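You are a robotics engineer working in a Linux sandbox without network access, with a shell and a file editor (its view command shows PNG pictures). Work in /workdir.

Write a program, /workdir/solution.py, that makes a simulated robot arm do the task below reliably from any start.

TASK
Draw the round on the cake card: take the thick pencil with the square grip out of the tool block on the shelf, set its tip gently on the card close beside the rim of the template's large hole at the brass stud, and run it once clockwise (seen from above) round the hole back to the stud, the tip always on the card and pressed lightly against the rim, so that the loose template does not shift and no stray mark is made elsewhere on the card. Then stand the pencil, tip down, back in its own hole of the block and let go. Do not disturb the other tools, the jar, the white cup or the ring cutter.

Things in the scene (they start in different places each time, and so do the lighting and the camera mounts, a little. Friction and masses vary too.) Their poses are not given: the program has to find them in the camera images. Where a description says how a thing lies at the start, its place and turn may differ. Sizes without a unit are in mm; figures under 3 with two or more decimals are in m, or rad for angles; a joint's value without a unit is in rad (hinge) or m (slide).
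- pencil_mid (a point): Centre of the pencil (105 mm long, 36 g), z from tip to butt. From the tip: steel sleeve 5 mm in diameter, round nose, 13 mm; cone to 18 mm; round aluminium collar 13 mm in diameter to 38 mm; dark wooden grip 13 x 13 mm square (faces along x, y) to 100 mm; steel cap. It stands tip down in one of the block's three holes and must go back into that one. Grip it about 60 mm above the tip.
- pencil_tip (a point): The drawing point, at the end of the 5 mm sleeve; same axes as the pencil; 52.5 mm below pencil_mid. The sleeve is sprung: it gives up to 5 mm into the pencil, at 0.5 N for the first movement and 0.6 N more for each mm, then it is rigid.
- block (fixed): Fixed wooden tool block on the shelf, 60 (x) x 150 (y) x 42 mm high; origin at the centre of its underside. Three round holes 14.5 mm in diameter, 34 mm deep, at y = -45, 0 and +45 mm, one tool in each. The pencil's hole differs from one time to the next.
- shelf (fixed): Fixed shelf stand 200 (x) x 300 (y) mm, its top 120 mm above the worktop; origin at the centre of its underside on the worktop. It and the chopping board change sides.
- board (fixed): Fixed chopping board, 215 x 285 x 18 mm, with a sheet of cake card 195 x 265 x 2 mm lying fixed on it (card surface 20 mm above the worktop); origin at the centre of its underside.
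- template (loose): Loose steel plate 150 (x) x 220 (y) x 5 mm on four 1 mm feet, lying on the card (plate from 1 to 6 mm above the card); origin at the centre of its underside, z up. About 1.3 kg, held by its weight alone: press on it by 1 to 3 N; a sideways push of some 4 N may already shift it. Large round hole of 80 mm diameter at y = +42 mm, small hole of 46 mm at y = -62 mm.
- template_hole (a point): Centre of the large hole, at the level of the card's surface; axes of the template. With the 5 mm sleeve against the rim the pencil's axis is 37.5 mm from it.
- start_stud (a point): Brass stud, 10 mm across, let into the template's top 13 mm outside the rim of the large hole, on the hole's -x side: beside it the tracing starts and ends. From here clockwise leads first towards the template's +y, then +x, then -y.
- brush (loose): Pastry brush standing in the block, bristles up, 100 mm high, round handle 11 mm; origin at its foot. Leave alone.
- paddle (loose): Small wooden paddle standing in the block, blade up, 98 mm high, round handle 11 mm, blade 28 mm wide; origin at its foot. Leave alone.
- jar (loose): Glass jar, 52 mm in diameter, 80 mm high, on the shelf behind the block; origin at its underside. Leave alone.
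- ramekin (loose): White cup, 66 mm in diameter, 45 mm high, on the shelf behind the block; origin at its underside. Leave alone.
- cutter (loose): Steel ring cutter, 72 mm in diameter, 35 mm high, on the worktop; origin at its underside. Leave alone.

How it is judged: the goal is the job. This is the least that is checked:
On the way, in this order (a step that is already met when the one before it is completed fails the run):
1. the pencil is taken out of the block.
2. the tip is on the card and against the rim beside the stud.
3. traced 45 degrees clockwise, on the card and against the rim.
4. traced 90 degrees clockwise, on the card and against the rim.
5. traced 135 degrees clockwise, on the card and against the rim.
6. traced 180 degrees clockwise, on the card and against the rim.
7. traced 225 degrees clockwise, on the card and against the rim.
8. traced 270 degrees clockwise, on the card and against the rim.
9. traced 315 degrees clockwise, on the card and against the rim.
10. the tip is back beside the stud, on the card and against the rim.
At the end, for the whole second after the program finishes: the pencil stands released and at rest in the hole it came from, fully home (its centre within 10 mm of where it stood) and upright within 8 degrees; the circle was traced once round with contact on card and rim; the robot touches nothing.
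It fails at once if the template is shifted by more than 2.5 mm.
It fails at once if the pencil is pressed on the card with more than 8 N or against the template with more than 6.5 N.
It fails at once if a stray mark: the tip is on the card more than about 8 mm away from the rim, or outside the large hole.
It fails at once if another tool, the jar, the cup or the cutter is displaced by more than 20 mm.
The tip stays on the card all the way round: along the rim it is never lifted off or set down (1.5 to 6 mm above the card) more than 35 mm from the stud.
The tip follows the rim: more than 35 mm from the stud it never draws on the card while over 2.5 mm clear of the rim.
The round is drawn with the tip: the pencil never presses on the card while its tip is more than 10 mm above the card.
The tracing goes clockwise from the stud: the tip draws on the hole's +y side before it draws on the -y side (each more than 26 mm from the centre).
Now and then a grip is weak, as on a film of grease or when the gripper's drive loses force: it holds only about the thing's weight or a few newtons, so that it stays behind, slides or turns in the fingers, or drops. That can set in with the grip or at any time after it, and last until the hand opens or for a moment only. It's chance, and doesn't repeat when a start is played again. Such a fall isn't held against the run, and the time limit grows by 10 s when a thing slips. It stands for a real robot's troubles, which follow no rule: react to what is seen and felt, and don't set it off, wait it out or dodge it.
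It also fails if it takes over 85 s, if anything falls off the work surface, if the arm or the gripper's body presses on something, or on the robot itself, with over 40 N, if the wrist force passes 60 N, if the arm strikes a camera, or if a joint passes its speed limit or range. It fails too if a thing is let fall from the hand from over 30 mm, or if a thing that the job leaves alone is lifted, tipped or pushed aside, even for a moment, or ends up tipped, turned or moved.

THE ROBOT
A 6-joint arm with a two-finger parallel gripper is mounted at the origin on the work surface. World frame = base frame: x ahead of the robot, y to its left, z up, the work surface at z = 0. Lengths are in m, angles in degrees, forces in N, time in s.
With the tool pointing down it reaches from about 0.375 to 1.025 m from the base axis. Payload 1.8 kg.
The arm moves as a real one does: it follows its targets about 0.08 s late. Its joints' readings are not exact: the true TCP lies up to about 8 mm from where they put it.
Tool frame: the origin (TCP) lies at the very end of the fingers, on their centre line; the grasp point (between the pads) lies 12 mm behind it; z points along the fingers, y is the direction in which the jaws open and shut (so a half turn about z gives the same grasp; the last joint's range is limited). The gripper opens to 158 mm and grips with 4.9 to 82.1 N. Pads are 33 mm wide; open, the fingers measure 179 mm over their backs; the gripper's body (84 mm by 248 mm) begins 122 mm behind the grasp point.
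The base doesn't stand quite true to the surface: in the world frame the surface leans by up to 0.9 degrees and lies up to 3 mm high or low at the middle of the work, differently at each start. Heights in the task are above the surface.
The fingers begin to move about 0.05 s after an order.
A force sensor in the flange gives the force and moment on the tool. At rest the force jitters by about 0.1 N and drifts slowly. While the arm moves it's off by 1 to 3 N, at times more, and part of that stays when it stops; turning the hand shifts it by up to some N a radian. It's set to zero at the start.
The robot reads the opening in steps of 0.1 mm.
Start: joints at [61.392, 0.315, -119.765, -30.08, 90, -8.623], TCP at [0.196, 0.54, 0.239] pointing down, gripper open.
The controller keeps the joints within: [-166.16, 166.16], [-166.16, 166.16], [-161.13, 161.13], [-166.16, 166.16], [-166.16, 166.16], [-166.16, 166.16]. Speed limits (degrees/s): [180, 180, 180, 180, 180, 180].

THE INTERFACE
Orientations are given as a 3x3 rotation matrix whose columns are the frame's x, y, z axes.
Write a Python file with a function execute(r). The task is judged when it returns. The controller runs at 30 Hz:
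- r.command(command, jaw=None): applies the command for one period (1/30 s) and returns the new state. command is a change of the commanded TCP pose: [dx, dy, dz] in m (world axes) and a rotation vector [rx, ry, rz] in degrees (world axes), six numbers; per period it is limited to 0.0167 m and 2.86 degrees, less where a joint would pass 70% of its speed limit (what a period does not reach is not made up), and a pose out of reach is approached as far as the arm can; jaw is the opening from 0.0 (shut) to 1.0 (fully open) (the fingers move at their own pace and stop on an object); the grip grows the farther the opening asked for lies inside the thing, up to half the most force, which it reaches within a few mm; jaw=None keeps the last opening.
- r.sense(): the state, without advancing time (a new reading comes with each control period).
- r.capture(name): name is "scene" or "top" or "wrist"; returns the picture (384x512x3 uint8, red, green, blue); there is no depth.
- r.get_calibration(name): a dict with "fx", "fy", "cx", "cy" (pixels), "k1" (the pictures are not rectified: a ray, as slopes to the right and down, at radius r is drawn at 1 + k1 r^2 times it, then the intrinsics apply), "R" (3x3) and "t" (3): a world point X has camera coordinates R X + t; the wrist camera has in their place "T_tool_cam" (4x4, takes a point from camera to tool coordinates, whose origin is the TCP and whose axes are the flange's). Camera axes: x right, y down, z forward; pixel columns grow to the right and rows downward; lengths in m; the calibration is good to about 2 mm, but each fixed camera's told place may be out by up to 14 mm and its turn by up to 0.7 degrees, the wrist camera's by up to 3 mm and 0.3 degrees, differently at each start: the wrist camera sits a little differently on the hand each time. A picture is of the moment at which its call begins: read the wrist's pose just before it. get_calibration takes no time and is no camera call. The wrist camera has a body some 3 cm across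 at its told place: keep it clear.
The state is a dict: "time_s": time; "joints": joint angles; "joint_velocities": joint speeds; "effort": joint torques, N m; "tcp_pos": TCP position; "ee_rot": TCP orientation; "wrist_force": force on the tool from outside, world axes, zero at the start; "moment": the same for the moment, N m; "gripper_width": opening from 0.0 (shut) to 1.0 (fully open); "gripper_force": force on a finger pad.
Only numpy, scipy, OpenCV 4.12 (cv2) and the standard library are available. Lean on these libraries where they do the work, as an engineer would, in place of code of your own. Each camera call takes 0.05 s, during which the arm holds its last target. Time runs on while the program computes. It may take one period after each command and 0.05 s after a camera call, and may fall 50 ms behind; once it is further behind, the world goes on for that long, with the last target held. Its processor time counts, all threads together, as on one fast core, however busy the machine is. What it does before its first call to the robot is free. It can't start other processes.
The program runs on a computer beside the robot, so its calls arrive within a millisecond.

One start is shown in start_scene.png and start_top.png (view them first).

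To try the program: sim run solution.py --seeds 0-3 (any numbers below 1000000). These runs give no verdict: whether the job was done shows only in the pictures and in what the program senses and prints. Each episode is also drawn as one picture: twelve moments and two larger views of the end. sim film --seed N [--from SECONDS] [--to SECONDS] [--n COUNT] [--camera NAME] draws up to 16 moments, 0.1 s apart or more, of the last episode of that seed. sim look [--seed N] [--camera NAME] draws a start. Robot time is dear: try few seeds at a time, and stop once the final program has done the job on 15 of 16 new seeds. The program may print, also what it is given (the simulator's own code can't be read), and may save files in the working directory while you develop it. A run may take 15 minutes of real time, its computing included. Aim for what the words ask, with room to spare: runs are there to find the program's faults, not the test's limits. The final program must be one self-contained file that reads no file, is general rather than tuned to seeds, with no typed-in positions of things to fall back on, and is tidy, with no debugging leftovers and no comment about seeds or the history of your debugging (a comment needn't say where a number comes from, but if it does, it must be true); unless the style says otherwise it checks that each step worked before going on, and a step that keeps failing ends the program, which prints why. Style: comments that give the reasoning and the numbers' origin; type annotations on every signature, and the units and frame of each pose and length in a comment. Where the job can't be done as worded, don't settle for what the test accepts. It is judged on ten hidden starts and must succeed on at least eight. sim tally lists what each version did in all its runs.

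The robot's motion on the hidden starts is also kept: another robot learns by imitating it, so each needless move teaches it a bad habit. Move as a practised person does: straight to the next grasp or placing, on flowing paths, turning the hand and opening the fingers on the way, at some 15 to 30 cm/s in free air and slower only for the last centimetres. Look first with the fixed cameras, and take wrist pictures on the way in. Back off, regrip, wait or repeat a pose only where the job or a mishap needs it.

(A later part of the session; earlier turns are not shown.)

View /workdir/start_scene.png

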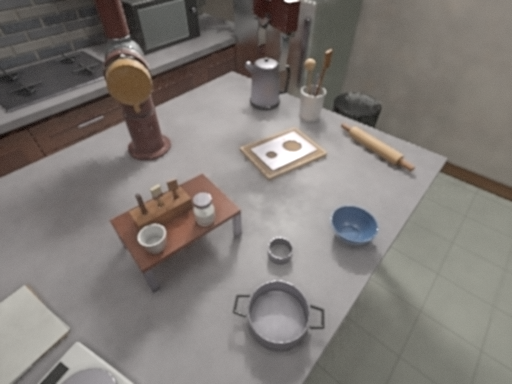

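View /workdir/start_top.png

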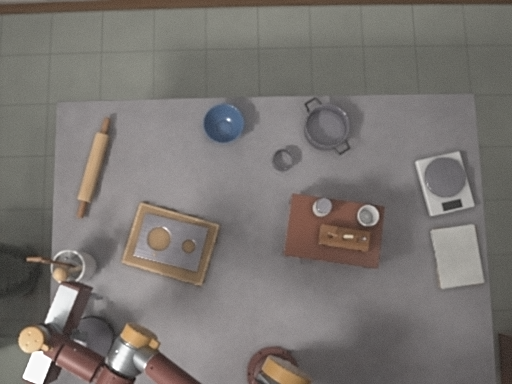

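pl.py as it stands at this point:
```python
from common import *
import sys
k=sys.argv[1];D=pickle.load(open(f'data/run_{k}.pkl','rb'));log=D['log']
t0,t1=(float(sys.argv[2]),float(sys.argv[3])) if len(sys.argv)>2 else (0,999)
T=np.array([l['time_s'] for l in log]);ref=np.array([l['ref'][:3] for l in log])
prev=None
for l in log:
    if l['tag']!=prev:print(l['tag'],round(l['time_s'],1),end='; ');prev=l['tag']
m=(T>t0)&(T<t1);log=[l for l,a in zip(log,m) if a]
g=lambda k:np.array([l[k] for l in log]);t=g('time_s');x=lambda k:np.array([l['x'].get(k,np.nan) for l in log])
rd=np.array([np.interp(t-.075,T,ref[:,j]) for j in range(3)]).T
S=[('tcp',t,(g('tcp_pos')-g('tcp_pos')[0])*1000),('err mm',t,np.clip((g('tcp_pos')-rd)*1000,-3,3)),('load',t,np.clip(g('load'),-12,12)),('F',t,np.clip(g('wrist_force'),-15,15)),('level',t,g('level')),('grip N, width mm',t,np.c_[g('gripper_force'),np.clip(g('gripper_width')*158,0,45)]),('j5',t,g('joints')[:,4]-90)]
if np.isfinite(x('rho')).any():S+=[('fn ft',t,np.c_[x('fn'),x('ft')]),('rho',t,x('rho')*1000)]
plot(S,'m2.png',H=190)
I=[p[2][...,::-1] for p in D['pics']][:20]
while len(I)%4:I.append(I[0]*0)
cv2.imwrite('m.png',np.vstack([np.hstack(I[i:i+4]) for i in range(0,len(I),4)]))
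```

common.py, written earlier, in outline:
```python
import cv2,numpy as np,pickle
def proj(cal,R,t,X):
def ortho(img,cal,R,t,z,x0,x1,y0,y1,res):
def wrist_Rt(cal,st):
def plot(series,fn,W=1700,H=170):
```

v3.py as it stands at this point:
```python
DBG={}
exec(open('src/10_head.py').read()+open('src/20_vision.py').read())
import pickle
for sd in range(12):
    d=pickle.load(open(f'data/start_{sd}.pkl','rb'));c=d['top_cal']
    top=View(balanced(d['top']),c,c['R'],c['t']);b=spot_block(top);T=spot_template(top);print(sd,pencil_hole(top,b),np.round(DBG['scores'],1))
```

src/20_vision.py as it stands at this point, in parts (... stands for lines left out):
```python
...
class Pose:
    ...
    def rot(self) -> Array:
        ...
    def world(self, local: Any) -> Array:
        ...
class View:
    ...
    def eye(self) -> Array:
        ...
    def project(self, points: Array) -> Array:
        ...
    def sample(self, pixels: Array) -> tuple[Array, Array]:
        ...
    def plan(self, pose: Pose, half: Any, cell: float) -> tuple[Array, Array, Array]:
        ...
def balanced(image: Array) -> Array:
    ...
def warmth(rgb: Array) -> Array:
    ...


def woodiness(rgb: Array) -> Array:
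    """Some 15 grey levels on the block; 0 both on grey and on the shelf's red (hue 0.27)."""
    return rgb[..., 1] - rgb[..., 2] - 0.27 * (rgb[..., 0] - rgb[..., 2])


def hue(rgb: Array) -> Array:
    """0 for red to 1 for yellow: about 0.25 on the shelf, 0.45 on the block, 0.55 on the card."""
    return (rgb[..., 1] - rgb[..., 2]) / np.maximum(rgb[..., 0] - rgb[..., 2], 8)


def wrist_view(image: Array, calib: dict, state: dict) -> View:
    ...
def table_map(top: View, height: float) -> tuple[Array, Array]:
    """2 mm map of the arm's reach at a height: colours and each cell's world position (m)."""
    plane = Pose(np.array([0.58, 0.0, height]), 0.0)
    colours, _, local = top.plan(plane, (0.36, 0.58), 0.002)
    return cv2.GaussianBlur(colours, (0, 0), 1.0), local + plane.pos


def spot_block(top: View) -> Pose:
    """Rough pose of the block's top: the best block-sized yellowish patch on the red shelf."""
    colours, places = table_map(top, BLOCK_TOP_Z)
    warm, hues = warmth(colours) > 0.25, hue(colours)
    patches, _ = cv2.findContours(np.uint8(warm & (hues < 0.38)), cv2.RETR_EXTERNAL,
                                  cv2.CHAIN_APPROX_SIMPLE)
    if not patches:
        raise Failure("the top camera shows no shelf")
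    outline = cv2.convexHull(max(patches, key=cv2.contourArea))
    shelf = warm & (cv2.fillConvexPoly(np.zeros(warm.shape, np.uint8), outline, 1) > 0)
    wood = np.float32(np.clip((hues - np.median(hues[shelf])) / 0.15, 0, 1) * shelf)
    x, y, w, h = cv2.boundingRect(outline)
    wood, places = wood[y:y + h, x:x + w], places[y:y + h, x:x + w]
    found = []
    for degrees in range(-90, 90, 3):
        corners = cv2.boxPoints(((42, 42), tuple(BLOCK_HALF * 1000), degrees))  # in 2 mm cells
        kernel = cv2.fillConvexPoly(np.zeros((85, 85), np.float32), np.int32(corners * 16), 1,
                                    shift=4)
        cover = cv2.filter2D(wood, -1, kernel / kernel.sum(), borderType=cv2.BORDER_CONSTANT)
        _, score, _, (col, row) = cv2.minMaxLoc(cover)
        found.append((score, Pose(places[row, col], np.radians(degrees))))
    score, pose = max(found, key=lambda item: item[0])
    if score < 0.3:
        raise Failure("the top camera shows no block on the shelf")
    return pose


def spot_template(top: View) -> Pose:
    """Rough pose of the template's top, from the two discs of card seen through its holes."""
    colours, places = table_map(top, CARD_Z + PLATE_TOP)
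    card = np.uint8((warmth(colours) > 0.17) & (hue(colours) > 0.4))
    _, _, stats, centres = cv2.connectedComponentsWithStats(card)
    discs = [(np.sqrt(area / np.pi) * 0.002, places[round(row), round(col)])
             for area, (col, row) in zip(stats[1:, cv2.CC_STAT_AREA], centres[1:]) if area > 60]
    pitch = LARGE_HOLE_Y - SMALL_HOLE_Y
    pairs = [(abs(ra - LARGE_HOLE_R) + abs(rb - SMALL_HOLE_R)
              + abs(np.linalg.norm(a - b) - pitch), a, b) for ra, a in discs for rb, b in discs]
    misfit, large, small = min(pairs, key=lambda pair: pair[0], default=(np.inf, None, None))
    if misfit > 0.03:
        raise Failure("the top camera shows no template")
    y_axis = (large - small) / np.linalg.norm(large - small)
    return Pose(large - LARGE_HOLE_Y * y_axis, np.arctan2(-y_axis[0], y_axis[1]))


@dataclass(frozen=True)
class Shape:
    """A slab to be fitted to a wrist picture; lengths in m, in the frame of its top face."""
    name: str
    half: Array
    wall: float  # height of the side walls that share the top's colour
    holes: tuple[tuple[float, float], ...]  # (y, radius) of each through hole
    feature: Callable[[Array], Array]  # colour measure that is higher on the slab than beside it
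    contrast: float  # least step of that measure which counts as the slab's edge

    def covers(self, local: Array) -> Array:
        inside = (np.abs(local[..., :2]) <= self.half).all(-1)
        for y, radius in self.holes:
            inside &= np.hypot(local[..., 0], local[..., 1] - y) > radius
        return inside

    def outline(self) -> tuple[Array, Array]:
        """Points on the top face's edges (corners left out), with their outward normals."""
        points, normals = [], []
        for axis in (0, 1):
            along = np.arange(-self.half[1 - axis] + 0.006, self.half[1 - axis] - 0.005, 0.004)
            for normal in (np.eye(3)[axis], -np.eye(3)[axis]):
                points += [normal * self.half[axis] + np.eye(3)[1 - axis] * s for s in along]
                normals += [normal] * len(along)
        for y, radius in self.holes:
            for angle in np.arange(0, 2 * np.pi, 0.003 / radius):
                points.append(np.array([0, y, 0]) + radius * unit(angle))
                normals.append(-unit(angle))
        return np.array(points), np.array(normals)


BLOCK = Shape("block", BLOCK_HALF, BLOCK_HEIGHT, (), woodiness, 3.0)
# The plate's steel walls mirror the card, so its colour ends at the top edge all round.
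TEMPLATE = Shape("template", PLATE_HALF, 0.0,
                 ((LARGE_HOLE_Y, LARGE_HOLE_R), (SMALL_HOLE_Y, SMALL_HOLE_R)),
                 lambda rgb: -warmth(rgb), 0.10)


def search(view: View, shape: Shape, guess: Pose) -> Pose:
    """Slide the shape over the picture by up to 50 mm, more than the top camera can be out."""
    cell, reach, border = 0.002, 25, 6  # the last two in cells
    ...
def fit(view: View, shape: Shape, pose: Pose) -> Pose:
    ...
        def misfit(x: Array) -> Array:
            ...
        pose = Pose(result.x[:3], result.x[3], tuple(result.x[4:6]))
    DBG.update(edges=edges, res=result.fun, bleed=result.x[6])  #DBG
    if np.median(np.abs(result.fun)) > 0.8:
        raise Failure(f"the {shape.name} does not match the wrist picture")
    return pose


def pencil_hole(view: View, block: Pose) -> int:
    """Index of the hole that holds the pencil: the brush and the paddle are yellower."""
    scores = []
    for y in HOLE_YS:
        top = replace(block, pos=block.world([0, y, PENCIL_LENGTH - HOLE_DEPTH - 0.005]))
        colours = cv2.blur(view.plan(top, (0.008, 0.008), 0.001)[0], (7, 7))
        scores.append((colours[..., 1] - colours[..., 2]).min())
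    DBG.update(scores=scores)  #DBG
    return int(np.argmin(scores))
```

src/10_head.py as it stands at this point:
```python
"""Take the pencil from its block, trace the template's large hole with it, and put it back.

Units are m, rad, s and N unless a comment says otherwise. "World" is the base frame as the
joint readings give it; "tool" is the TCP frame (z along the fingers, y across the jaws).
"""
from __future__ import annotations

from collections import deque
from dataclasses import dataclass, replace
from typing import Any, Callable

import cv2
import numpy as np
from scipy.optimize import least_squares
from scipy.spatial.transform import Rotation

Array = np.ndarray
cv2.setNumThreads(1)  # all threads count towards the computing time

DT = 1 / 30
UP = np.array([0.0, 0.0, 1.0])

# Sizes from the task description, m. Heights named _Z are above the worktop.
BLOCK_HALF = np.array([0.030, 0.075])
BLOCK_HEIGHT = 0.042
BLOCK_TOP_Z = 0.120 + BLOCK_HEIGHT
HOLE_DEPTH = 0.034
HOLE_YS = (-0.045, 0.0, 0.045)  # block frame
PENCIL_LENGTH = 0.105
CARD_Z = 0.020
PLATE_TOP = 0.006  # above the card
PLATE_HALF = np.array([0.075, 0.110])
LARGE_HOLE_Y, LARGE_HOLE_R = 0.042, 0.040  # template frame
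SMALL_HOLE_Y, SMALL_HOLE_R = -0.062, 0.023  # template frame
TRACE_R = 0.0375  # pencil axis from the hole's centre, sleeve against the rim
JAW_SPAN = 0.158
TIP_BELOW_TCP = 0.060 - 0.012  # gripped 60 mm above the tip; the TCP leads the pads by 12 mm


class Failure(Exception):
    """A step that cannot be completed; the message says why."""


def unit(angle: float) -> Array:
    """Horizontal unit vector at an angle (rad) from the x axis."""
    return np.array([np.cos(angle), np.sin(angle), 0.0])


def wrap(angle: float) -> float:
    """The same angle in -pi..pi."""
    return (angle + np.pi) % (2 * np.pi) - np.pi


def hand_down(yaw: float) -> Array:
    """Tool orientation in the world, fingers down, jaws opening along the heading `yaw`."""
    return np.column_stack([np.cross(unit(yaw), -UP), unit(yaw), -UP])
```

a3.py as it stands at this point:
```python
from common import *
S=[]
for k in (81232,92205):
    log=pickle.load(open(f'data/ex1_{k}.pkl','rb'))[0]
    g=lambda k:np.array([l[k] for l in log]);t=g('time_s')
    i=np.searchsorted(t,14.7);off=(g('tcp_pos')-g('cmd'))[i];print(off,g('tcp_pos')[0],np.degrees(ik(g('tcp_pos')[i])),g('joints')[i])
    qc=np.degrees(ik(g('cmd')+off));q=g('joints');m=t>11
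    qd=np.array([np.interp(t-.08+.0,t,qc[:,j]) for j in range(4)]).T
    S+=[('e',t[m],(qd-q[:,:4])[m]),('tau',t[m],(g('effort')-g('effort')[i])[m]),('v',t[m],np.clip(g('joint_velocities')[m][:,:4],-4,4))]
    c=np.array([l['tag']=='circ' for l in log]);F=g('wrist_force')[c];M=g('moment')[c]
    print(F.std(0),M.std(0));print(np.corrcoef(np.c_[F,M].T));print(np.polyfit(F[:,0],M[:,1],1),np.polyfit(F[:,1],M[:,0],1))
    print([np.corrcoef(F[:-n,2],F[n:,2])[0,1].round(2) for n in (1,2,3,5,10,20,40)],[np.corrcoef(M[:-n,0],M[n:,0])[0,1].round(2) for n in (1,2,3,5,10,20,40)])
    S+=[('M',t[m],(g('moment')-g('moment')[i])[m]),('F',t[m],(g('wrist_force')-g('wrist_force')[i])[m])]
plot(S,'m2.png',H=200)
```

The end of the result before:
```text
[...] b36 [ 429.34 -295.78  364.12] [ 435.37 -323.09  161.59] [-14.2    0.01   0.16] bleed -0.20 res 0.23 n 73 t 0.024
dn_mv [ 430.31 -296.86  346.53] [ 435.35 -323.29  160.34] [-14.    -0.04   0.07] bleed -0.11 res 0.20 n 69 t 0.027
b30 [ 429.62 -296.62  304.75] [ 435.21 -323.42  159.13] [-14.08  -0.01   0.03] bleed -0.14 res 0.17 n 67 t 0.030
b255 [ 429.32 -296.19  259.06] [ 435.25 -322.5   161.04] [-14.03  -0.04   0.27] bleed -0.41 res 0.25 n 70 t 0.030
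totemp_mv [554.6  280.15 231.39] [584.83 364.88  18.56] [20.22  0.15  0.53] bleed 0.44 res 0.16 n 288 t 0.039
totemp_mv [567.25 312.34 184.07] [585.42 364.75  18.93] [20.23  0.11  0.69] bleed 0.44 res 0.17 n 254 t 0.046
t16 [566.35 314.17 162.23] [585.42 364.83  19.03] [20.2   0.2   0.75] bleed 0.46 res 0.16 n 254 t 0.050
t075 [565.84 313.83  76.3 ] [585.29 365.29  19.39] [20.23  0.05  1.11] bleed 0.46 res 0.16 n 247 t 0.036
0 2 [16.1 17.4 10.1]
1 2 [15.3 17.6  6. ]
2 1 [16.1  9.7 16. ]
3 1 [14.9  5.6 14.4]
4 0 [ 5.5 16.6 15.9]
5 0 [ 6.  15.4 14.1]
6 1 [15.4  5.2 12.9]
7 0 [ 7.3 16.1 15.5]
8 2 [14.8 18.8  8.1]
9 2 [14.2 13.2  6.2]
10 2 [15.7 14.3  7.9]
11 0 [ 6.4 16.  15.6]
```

```bash
cd /workdir; sim run dev.py --seeds 0; python3 pl.py 81232_0
```

View /workdir/m2.png

View /workdir/m.png

```text
seed 0: ran (27.0 s, 0.53 s of it while the program computed)
  peaks (forces smoothed over 0.04 s; joint_speed as a share of its limit): {'wrist_N': 30.03, 'joint_speed': 0.26}
  printed:
    top 2 [np.float32(16.091406), np.float32(17.390945), np.float32(10.1271515)] Pose(pos=array([0.476, 0.202, 0.162]), yaw=np.float64(0.05235987755982989), lean=(0.0, 0.0))
    w1 2 [np.float32(8.020557), np.float32(18.997795), np.float32(0.2919922)] Pose(pos=array([0.4663, 0.1883, 0.144 ]), yaw=np.float64(0.0708980243824242), lean=(np.float64(0.002338708548283804), np.float64(0.001142143580264507)))
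    w2 Pose(pos=array([0.4663, 0.189 , 0.1467]), yaw=np.float64(0.07407480392396726), lean=(np.float64(0.01025576505654209), np.float64(0.0018659994290559719)))
    tip [-0.0017  0.0002  0.048 ] 0.01278971370661262 43.59672387698083 [ 0.0015  0.0017 -0.    ]
    t1 Pose(pos=array([ 0.5014, -0.3129,  0.0216]), yaw=np.float64(2.1948599095844767), lean=(np.float64(0.004690505454575451), np.float64(-0.014889835246450715)))
    t2 Pose(pos=array([ 0.5016, -0.3122,  0.0217]), yaw=np.float64(2.1949943022689133), lean=(np.float64(0.003132580925930811), np.float64(-0.015561272286651008)))
    abort 0.04353097650795977 -0.0069495441780836635
    t3 Pose(pos=array([ 0.5017, -0.3122,  0.0218]), yaw=np.float64(2.19447902981165), lean=(np.float64(0.0033940787777235405), np.float64(-0.015883489448956064)))
    LOG 81232_0
seed 0 drawn, picture: /workdir/pics/film_15_0.png
1 run
approach 0.6; grip 5.0; lift 6.1; carry 7.3; down 11.6; rim 13.9; back 18.7; insert 22.9;
```

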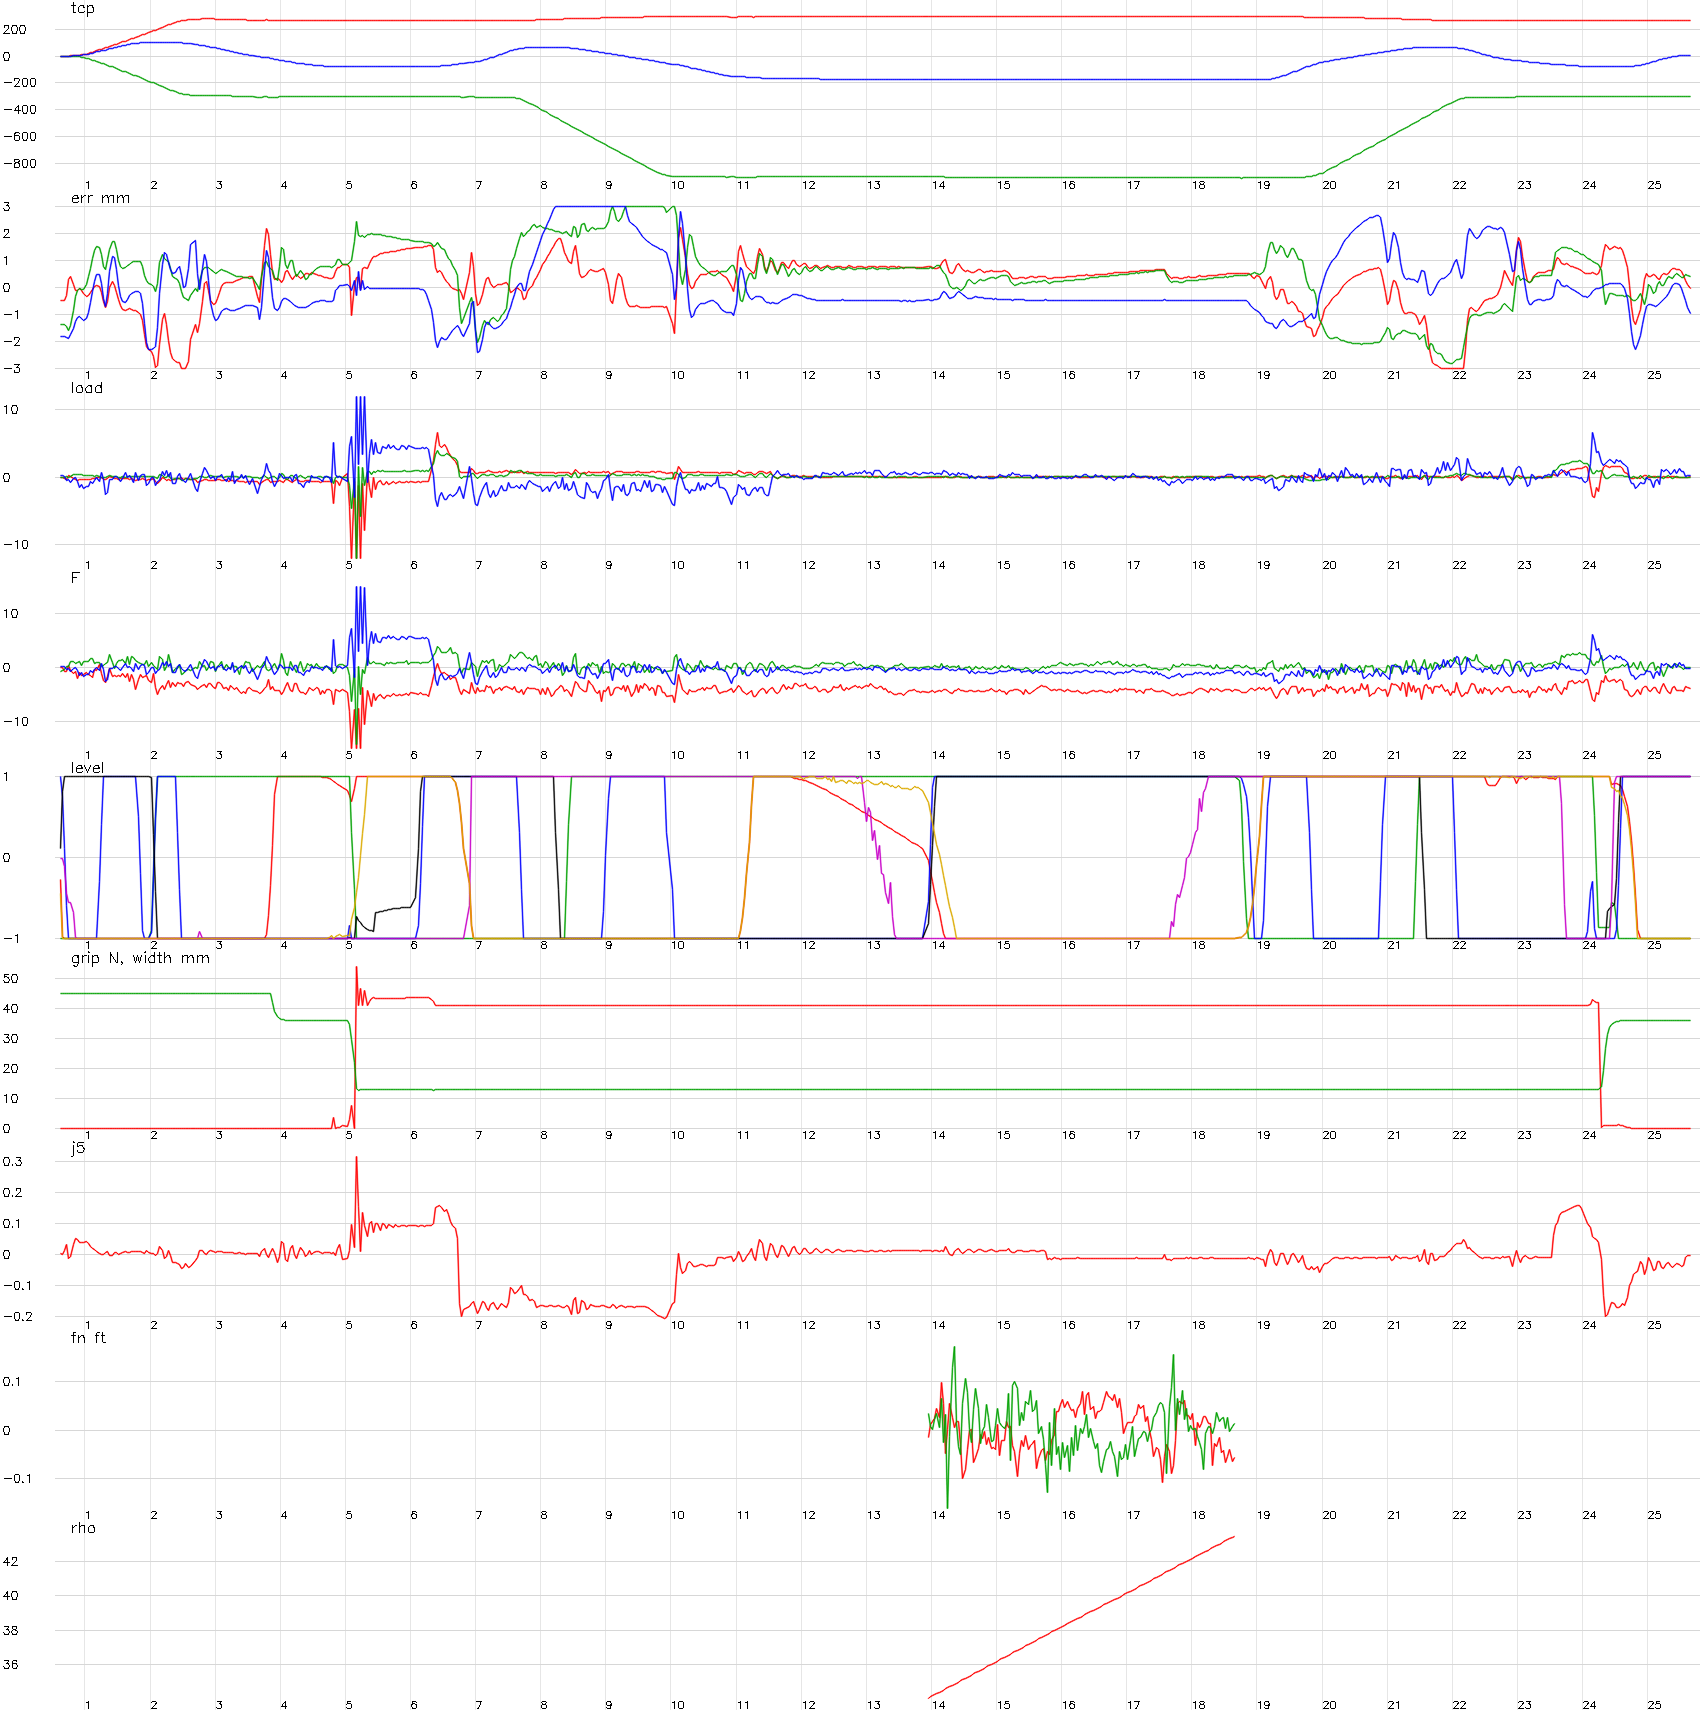

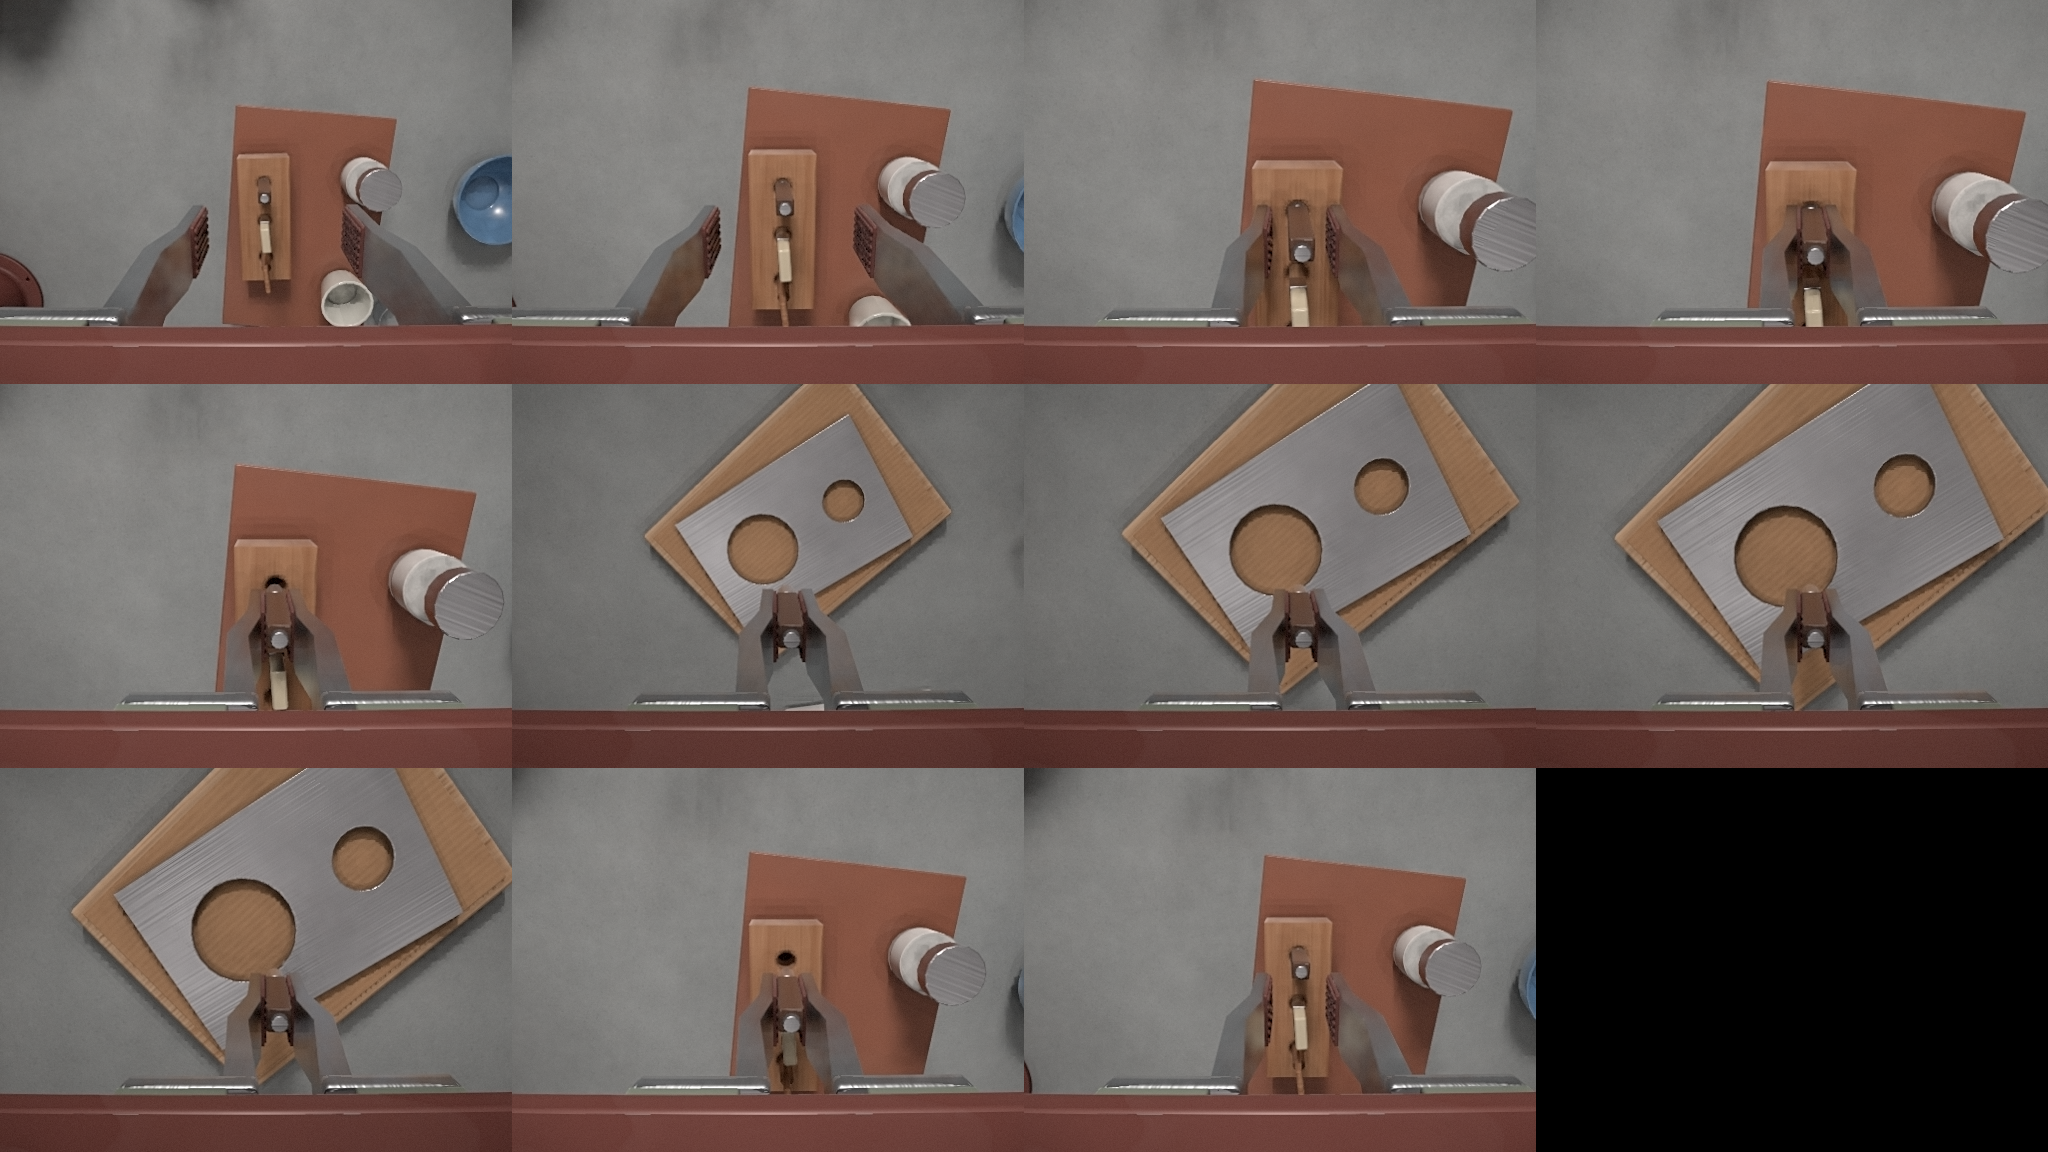

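```bash
cd /workdir; cat > v4.py <<'E'
DBG={}
exec(open('src/10_head.py').read()+open('src/20_vision.py').read())
import pickle
np.set_printoptions(precision=2,suppress=True,linewidth=170)
D=pickle.load(open('data/run_81232_0.pkl','rb'));O=[]
for n in (0,1):
    tag,s,im=D['pics'][n];v=wrist_view(im,D['cal'],s);print(s['tcp_pos'],v.eye)
    p=fit(v,BLOCK,search(v,BLOCK,Pose(np.array([.476,.202,.162]),.05)))
    ref=Pose(np.array([.4648,.1952,.158]),np.radians(4.05))
    nn=lambda a,lo,hi:cv2.applyColorMap(np.uint8(np.clip((a-lo)/(hi-lo),0,1)*255),cv2.COLORMAP_TURBO)
    for o in (im[...,::-1],nn(woodiness(v.image),-5,25)):
        o=cv2.resize(o[140:330,220:320],None,fx=5,fy=5,interpolation=cv2.INTER_NEAREST)
        f=lambda e:tuple(np.int32((e+.5-[220,140])*5))
        for e in DBG['edges']:cv2.circle(o,f(e),2,(0,0,0),-1)
        for z in (0,-.042):
            for e in v.project(ref.world(BLOCK.outline()[0]+[0,0,z])):cv2.circle(o,f(e),1,(255,255,255) if z==0 else (255,0,255),-1)
        O.append(o)
cv2.imwrite('m.png',np.hstack(O))
E
python3 v4.py
```

View /workdir/m.png

```text
[0.47 0.25 0.33] [0.46 0.32 0.56]
[0.46 0.23 0.24] [0.45 0.31 0.47]
```

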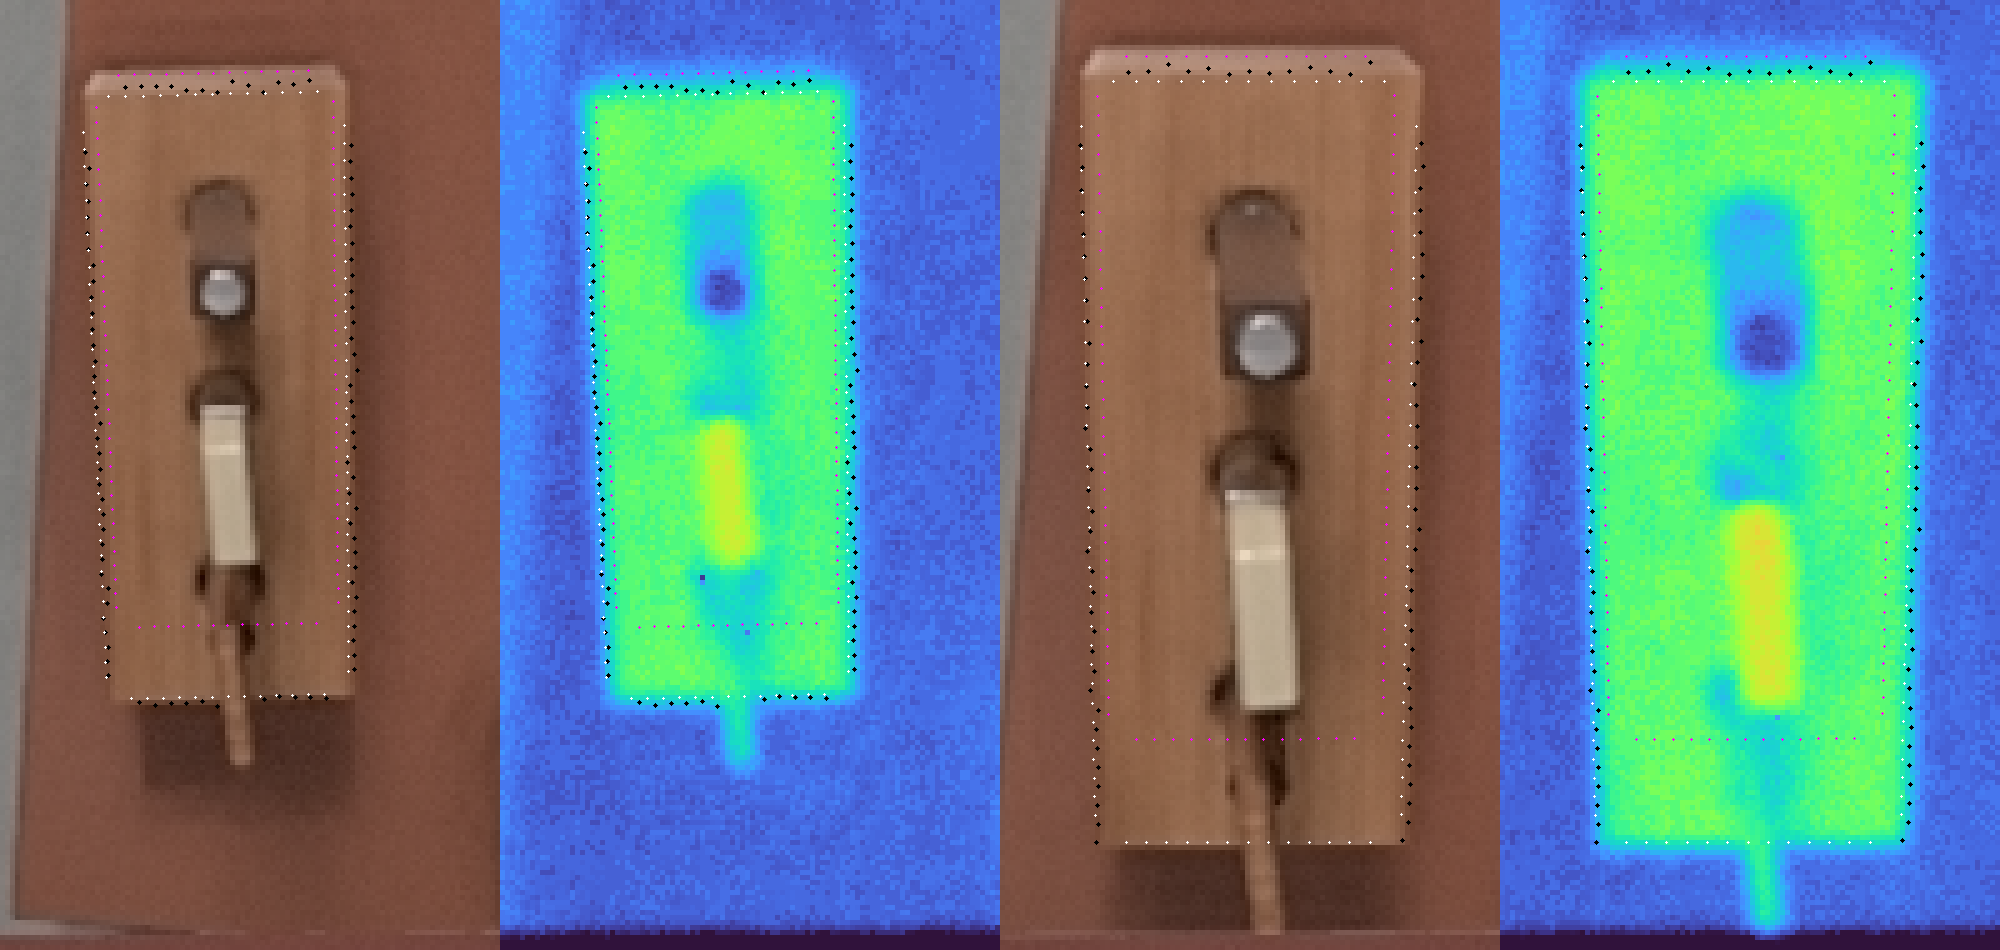

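```bash
cd /workdir; python3 - <<'E'
s=open('src/20_vision.py').read()
s=s.replace('''def hue(rgb''','''def redness(rgb: Array) -> Array:
    """Some 35 grey levels on the shelf; 0 both on grey and on wood."""
    return rgb[..., 0] - rgb[..., 1] - 1.2 * (rgb[..., 1] - rgb[..., 2])


def hue(rgb''')
s=s.replace('''def spot_block(top: View) -> Pose:
    """Rough pose of the block's top: the best block-sized yellowish patch on the red shelf."""''','''def spot_shelf_and_block(top: View) -> tuple[Pose, Pose]:
    """Rough poses of the red shelf's top and of the top of the yellower block on it."""''')
s=s.replace('''        raise Failure("the top camera shows no block on the shelf")
    return pose
''','''        raise Failure("the top camera shows no block on the shelf")
    return shelf_pose, pose
''')
s=s.replace('''    shelf = warm & (''','''    (col, row), (length_x, length_y), degrees = cv2.minAreaRect(outline)
    ray = places[round(row), round(col)] - top.eye  # the shelf lies below the map's plane
    shelf_pose = Pose(top.eye + ray * (1 - BLOCK_HEIGHT / ray[2]),
                      np.radians(degrees - 90 * (length_x > length_y)))
    shelf = warm & (''')
s=s.replace('''BLOCK = Shape("block", BLOCK_HALF, BLOCK_HEIGHT, (), woodiness, 3.0)
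# The plate's steel walls mirror the card, so its colour ends at the top edge all round.
TEMPLATE = Shape("template", PLATE_HALF, 0.0,
''','''SHELF = Shape("shelf", SHELF_HALF, (), redness, 6.0)
BLOCK = Shape("block", BLOCK_HALF, (), woodiness, 3.0, wall=BLOCK_HEIGHT)
TEMPLATE = Shape("template", PLATE_HALF,
''').replace("    wall: float  # height of the side walls that share the top's colour\n","").replace("counts as the slab's edge\n","counts as the slab's edge\n    wall: float = 0.0  # height of side walls that share the top's colour\n")
a=s.index('def fit(');b=s.index('def pencil_hole')
s=s[:a]+'''def find_edges(view: View, shape: Shape, pose: Pose, band: int) -> tuple[Array, Array, Array]:
    """Colour edges within `band` pixels of the posed outline.

    Returns the outline's points (shape frame, m), and their edges' pixels and outward directions.
    """
    points, normals = shape.outline
    pixels = view.project(pose.world(points))
    along = view.project(pose.world(points + 1e-3 * np.cross(UP, normals))) - pixels
    across = along[:, ::-1] * [-1, 1] / np.linalg.norm(along, axis=1, keepdims=True)
    # Where a side wall shows, the colour fades out over it and marks no definite edge.
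    wall = ((view.project(pose.world(points - shape.wall * UP)) - pixels) * across).sum(1)
    steps = np.arange(-band - 1.5, band + 1.6, 0.5)
    colours, seen = view.sample(pixels[:, None] + steps[:, None] * across[:, None])
    profile = cv2.blur(shape.feature(colours), (3, 1))
    drop = profile[:, :-6] - profile[:, 6:]  # over 3 pixels, the width of a colour edge
    peak = drop[:, 1:-1].argmax(1) + 1
    before, at, after = (drop[np.arange(len(peak)), peak + k] for k in (-1, 0, 1))
    good = seen.all(1) & (wall < 1) & (at > shape.contrast) & (at >= before) & (at >= after)
    if good.sum() < 0.25 * len(points):
        raise Failure(f"the wrist camera shows too little of the {shape.name}")
    before, at, after = before[good], at[good], after[good]
    offset = steps[peak[good] + 3] + 0.25 * (after - before) / (2 * at - before - after + 1e-9)
    return points[good], pixels[good] + offset[:, None] * across[good], across[good]


def fit(view: View, shape: Shape, pose: Pose, on_plane: bool = False) -> Pose:
    """Refine a pose to the shape's edges; `on_plane` keeps its height and lean as they are."""
    free = [0, 1, 3] if on_plane else [0, 1, 2, 3, 4, 5, 6]
    # Position, heading, lean, and the pixels by which the colour bleeds over every edge.
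    params = np.array([*pose.pos, pose.yaw, *pose.lean, 0.0])
    scale = np.array([1e-3] * 3 + [1e-2] * 3 + [1.0])
    start = params.copy()

    def posed(x: Array) -> Pose:
        return Pose(x[:3].copy(), x[3], (x[4], x[5]))

    def misfit(values: Array, points: Array, edges: Array, across: Array) -> Array:
        """Edge errors in pixels, and weak pulls to no lean (0.015 rad at most) and no bleed."""
        x = params.copy()
        x[free] = values
        errors = ((view.project(posed(x).world(points)) - edges) * across).sum(1) + x[6]
        return np.r_[errors, x[4:6] / 0.015, 3 * x[6], (x[:2] - start[:2]) / 0.02]

    for band in (9, 4, 3):
        result = least_squares(misfit, params[free], loss="soft_l1", f_scale=0.4,
                               x_scale=scale[free], max_nfev=6,
                               args=find_edges(view, shape, posed(params), band))
        params[free] = result.x
    DBG.update(edges=find_edges(view, shape, posed(params), 3)[1], res=result.fun, bleed=params[6])  #DBG
    if np.median(np.abs(result.fun)) > 0.8:
        raise Failure(f"the {shape.name} does not match the wrist picture")
    return posed(params)


def stand_on(shelf: Pose, block: Pose) -> Pose:
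    """The block's pose with its height and lean taken from the shelf, a better yardstick."""
    normal = shelf.rot[:, 2]
    pos = block.pos + UP * (BLOCK_HEIGHT - normal @ (block.pos - shelf.pos))
    return Pose(pos, block.yaw, (-normal @ unit(block.yaw + np.pi / 2), normal @ unit(block.yaw)))


'''+s[b:]
s=s.replace("    def outline(self)","    @cached_property\n    def outline(self)").replace("    @property\n    def rot","    @cached_property\n    def rot")
open('src/20_vision.py','w').write(s)
h=open('src/10_head.py').read().replace("from typing","from functools import cached_property\nfrom typing").replace("BLOCK_HALF =","SHELF_HALF = np.array([0.100, 0.150])\nBLOCK_HALF =");open('src/10_head.py','w').write(h)
E
cat > v5.py <<'E'
DBG={}
exec(open('src/10_head.py').read()+open('src/20_vision.py').read())
import pickle,time
np.set_printoptions(precision=2,suppress=True,linewidth=170)
for sd,k in enumerate((81232,92205)):
    d=pickle.load(open(f'data/start_{sd}.pkl','rb'));c=d['top_cal']
    sh,b=spot_shelf_and_block(View(balanced(d['top']),c,c['R'],c['t']));print(sh,b)
    log,pics,cal,*_=pickle.load(open(f'data/ex1_{k}.pkl','rb'));pics=pics[1:6]
    if sd==0:pics+=pickle.load(open('data/run_81232_0.pkl','rb'))['pics'][:2]
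    for tag,s,im in pics:
        t0=time.process_time();v=wrist_view(im,cal,s)
        S=fit(v,SHELF,search(v,SHELF,sh));a=(DBG['bleed'],np.median(abs(DBG['res'])),len(DBG['res']))
        B=fit(v,BLOCK,search(v,BLOCK,stand_on(S,b)),True)
        print(s['tcp_pos']*1000,S.pos*1000,np.degrees([S.yaw,*S.lean]),np.array(a),B.pos*1000,np.degrees([B.yaw,*B.lean]),np.median(abs(DBG['res'])).round(2),round(time.process_time()-t0,3))
E
python3 v5.py; python3 -c "
from common import *
log=pickle.load(open('data/run_81232_0.pkl','rb'))['log']
g=lambda k:np.array([l[k] for l in log]);t=g('time_s')
plot([('q5',t,g('joints')[:,4]-90),('tau5',t,g('effort')[:,4]),('M',t,g('moment').clip(-1.5,1.5))],'m2.png',H=250)"
```

View /workdir/m2.png

```text
Pose(pos=array([0.53, 0.18, 0.12]), yaw=np.float64(-0.06241877015511367), lean=(0.0, 0.0)) Pose(pos=array([0.48, 0.2 , 0.16]), yaw=np.float64(0.05235987755982989), lean=(0.0, 0.0))
[477.53 207.82 363.21] [517.52 176.46 117.18] [-2.06 -0.28  0.59] [ -0.01   0.16 155.  ] [464.95 195.88 159.66] [ 4.09 -0.23  0.62] 0.3 0.065
[477.   203.84 361.37] [517.4  176.66 117.29] [-2.05 -0.36  0.19] [ -0.05   0.22 154.  ] [464.9  195.76 159.36] [ 4.33 -0.34  0.22] 0.4 0.063
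[477.39 203.98 344.93] [517.4  176.52 117.72] [-2.1  -0.2   0.65] [ -0.12   0.18 153.  ] [464.86 195.89 160.27] [ 4.35 -0.14  0.66] 0.34 0.071
[477.42 203.96 302.04] [517.48 176.64 117.41] [-2.04 -0.12  0.67] [ -0.07   0.17 145.  ] [464.94 196.27 160.  ] [ 4.45 -0.06  0.68] 0.33 0.067
[477.17 203.86 256.28] [517.16 177.   116.57] [-2.12  0.13  0.04] [ -0.     0.15 121.  ] [465.03 196.33 158.64] [4.43 0.13 0.02] 0.44 0.065
[469.7  248.73 329.36] [518.35 176.38 116.99] [-2.02 -0.06 -0.01] [  0.     0.16 139.  ] [465.84 194.91 158.96] [ 4.12 -0.06 -0.  ] 0.37 0.068
[464.29 234.66 239.89] [517.87 177.17 116.67] [-2.08  0.19 -0.14] [ -0.19   0.13 129.  ] [465.67 194.66 158.59] [ 4.28  0.18 -0.16] 0.39 0.067
Pose(pos=array([ 0.46, -0.29,  0.12]), yaw=np.float64(-0.15037139620968906), lean=(0.0, 0.0)) Pose(pos=array([ 0.43, -0.3 ,  0.16]), yaw=np.float64(-0.2617993877991494), lean=(0.0, 0.0))
[ 429.58 -249.34  366.24] [ 463.7  -311.45  114.63] [-7.67 -0.4   0.57] [ -0.06   0.21 151.  ] [ 435.73 -324.58  156.98] [-14.07  -0.47   0.51] 0.2 0.066
[ 429.34 -295.78  364.12] [ 462.98 -311.18  114.09] [-7.63 -0.27  0.74] [ -0.     0.18 157.  ] [ 435.14 -324.6   156.52] [-14.14  -0.37   0.69] 0.25 0.064
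[ 430.31 -296.86  346.53] [ 463.08 -311.14  114.65] [-7.63 -0.26  1.08] [ -0.05   0.17 157.  ] [ 435.2  -324.28  157.24] [-14.09  -0.39   1.04] 0.19 0.073
[ 429.62 -296.62  304.75] [ 463.29 -310.83  114.35] [-7.71 -0.26  1.17] [ -0.02   0.18 150.  ] [ 435.21 -323.97  156.96] [-14.09  -0.41   1.12] 0.19 0.073
[ 429.32 -296.19  259.06] [ 463.2  -310.52  114.42] [-7.7  -0.23  1.03] [ -0.04   0.18 129.  ] [ 435.15 -324.12  156.95] [-14.14  -0.36   0.99] 0.22 0.055
```

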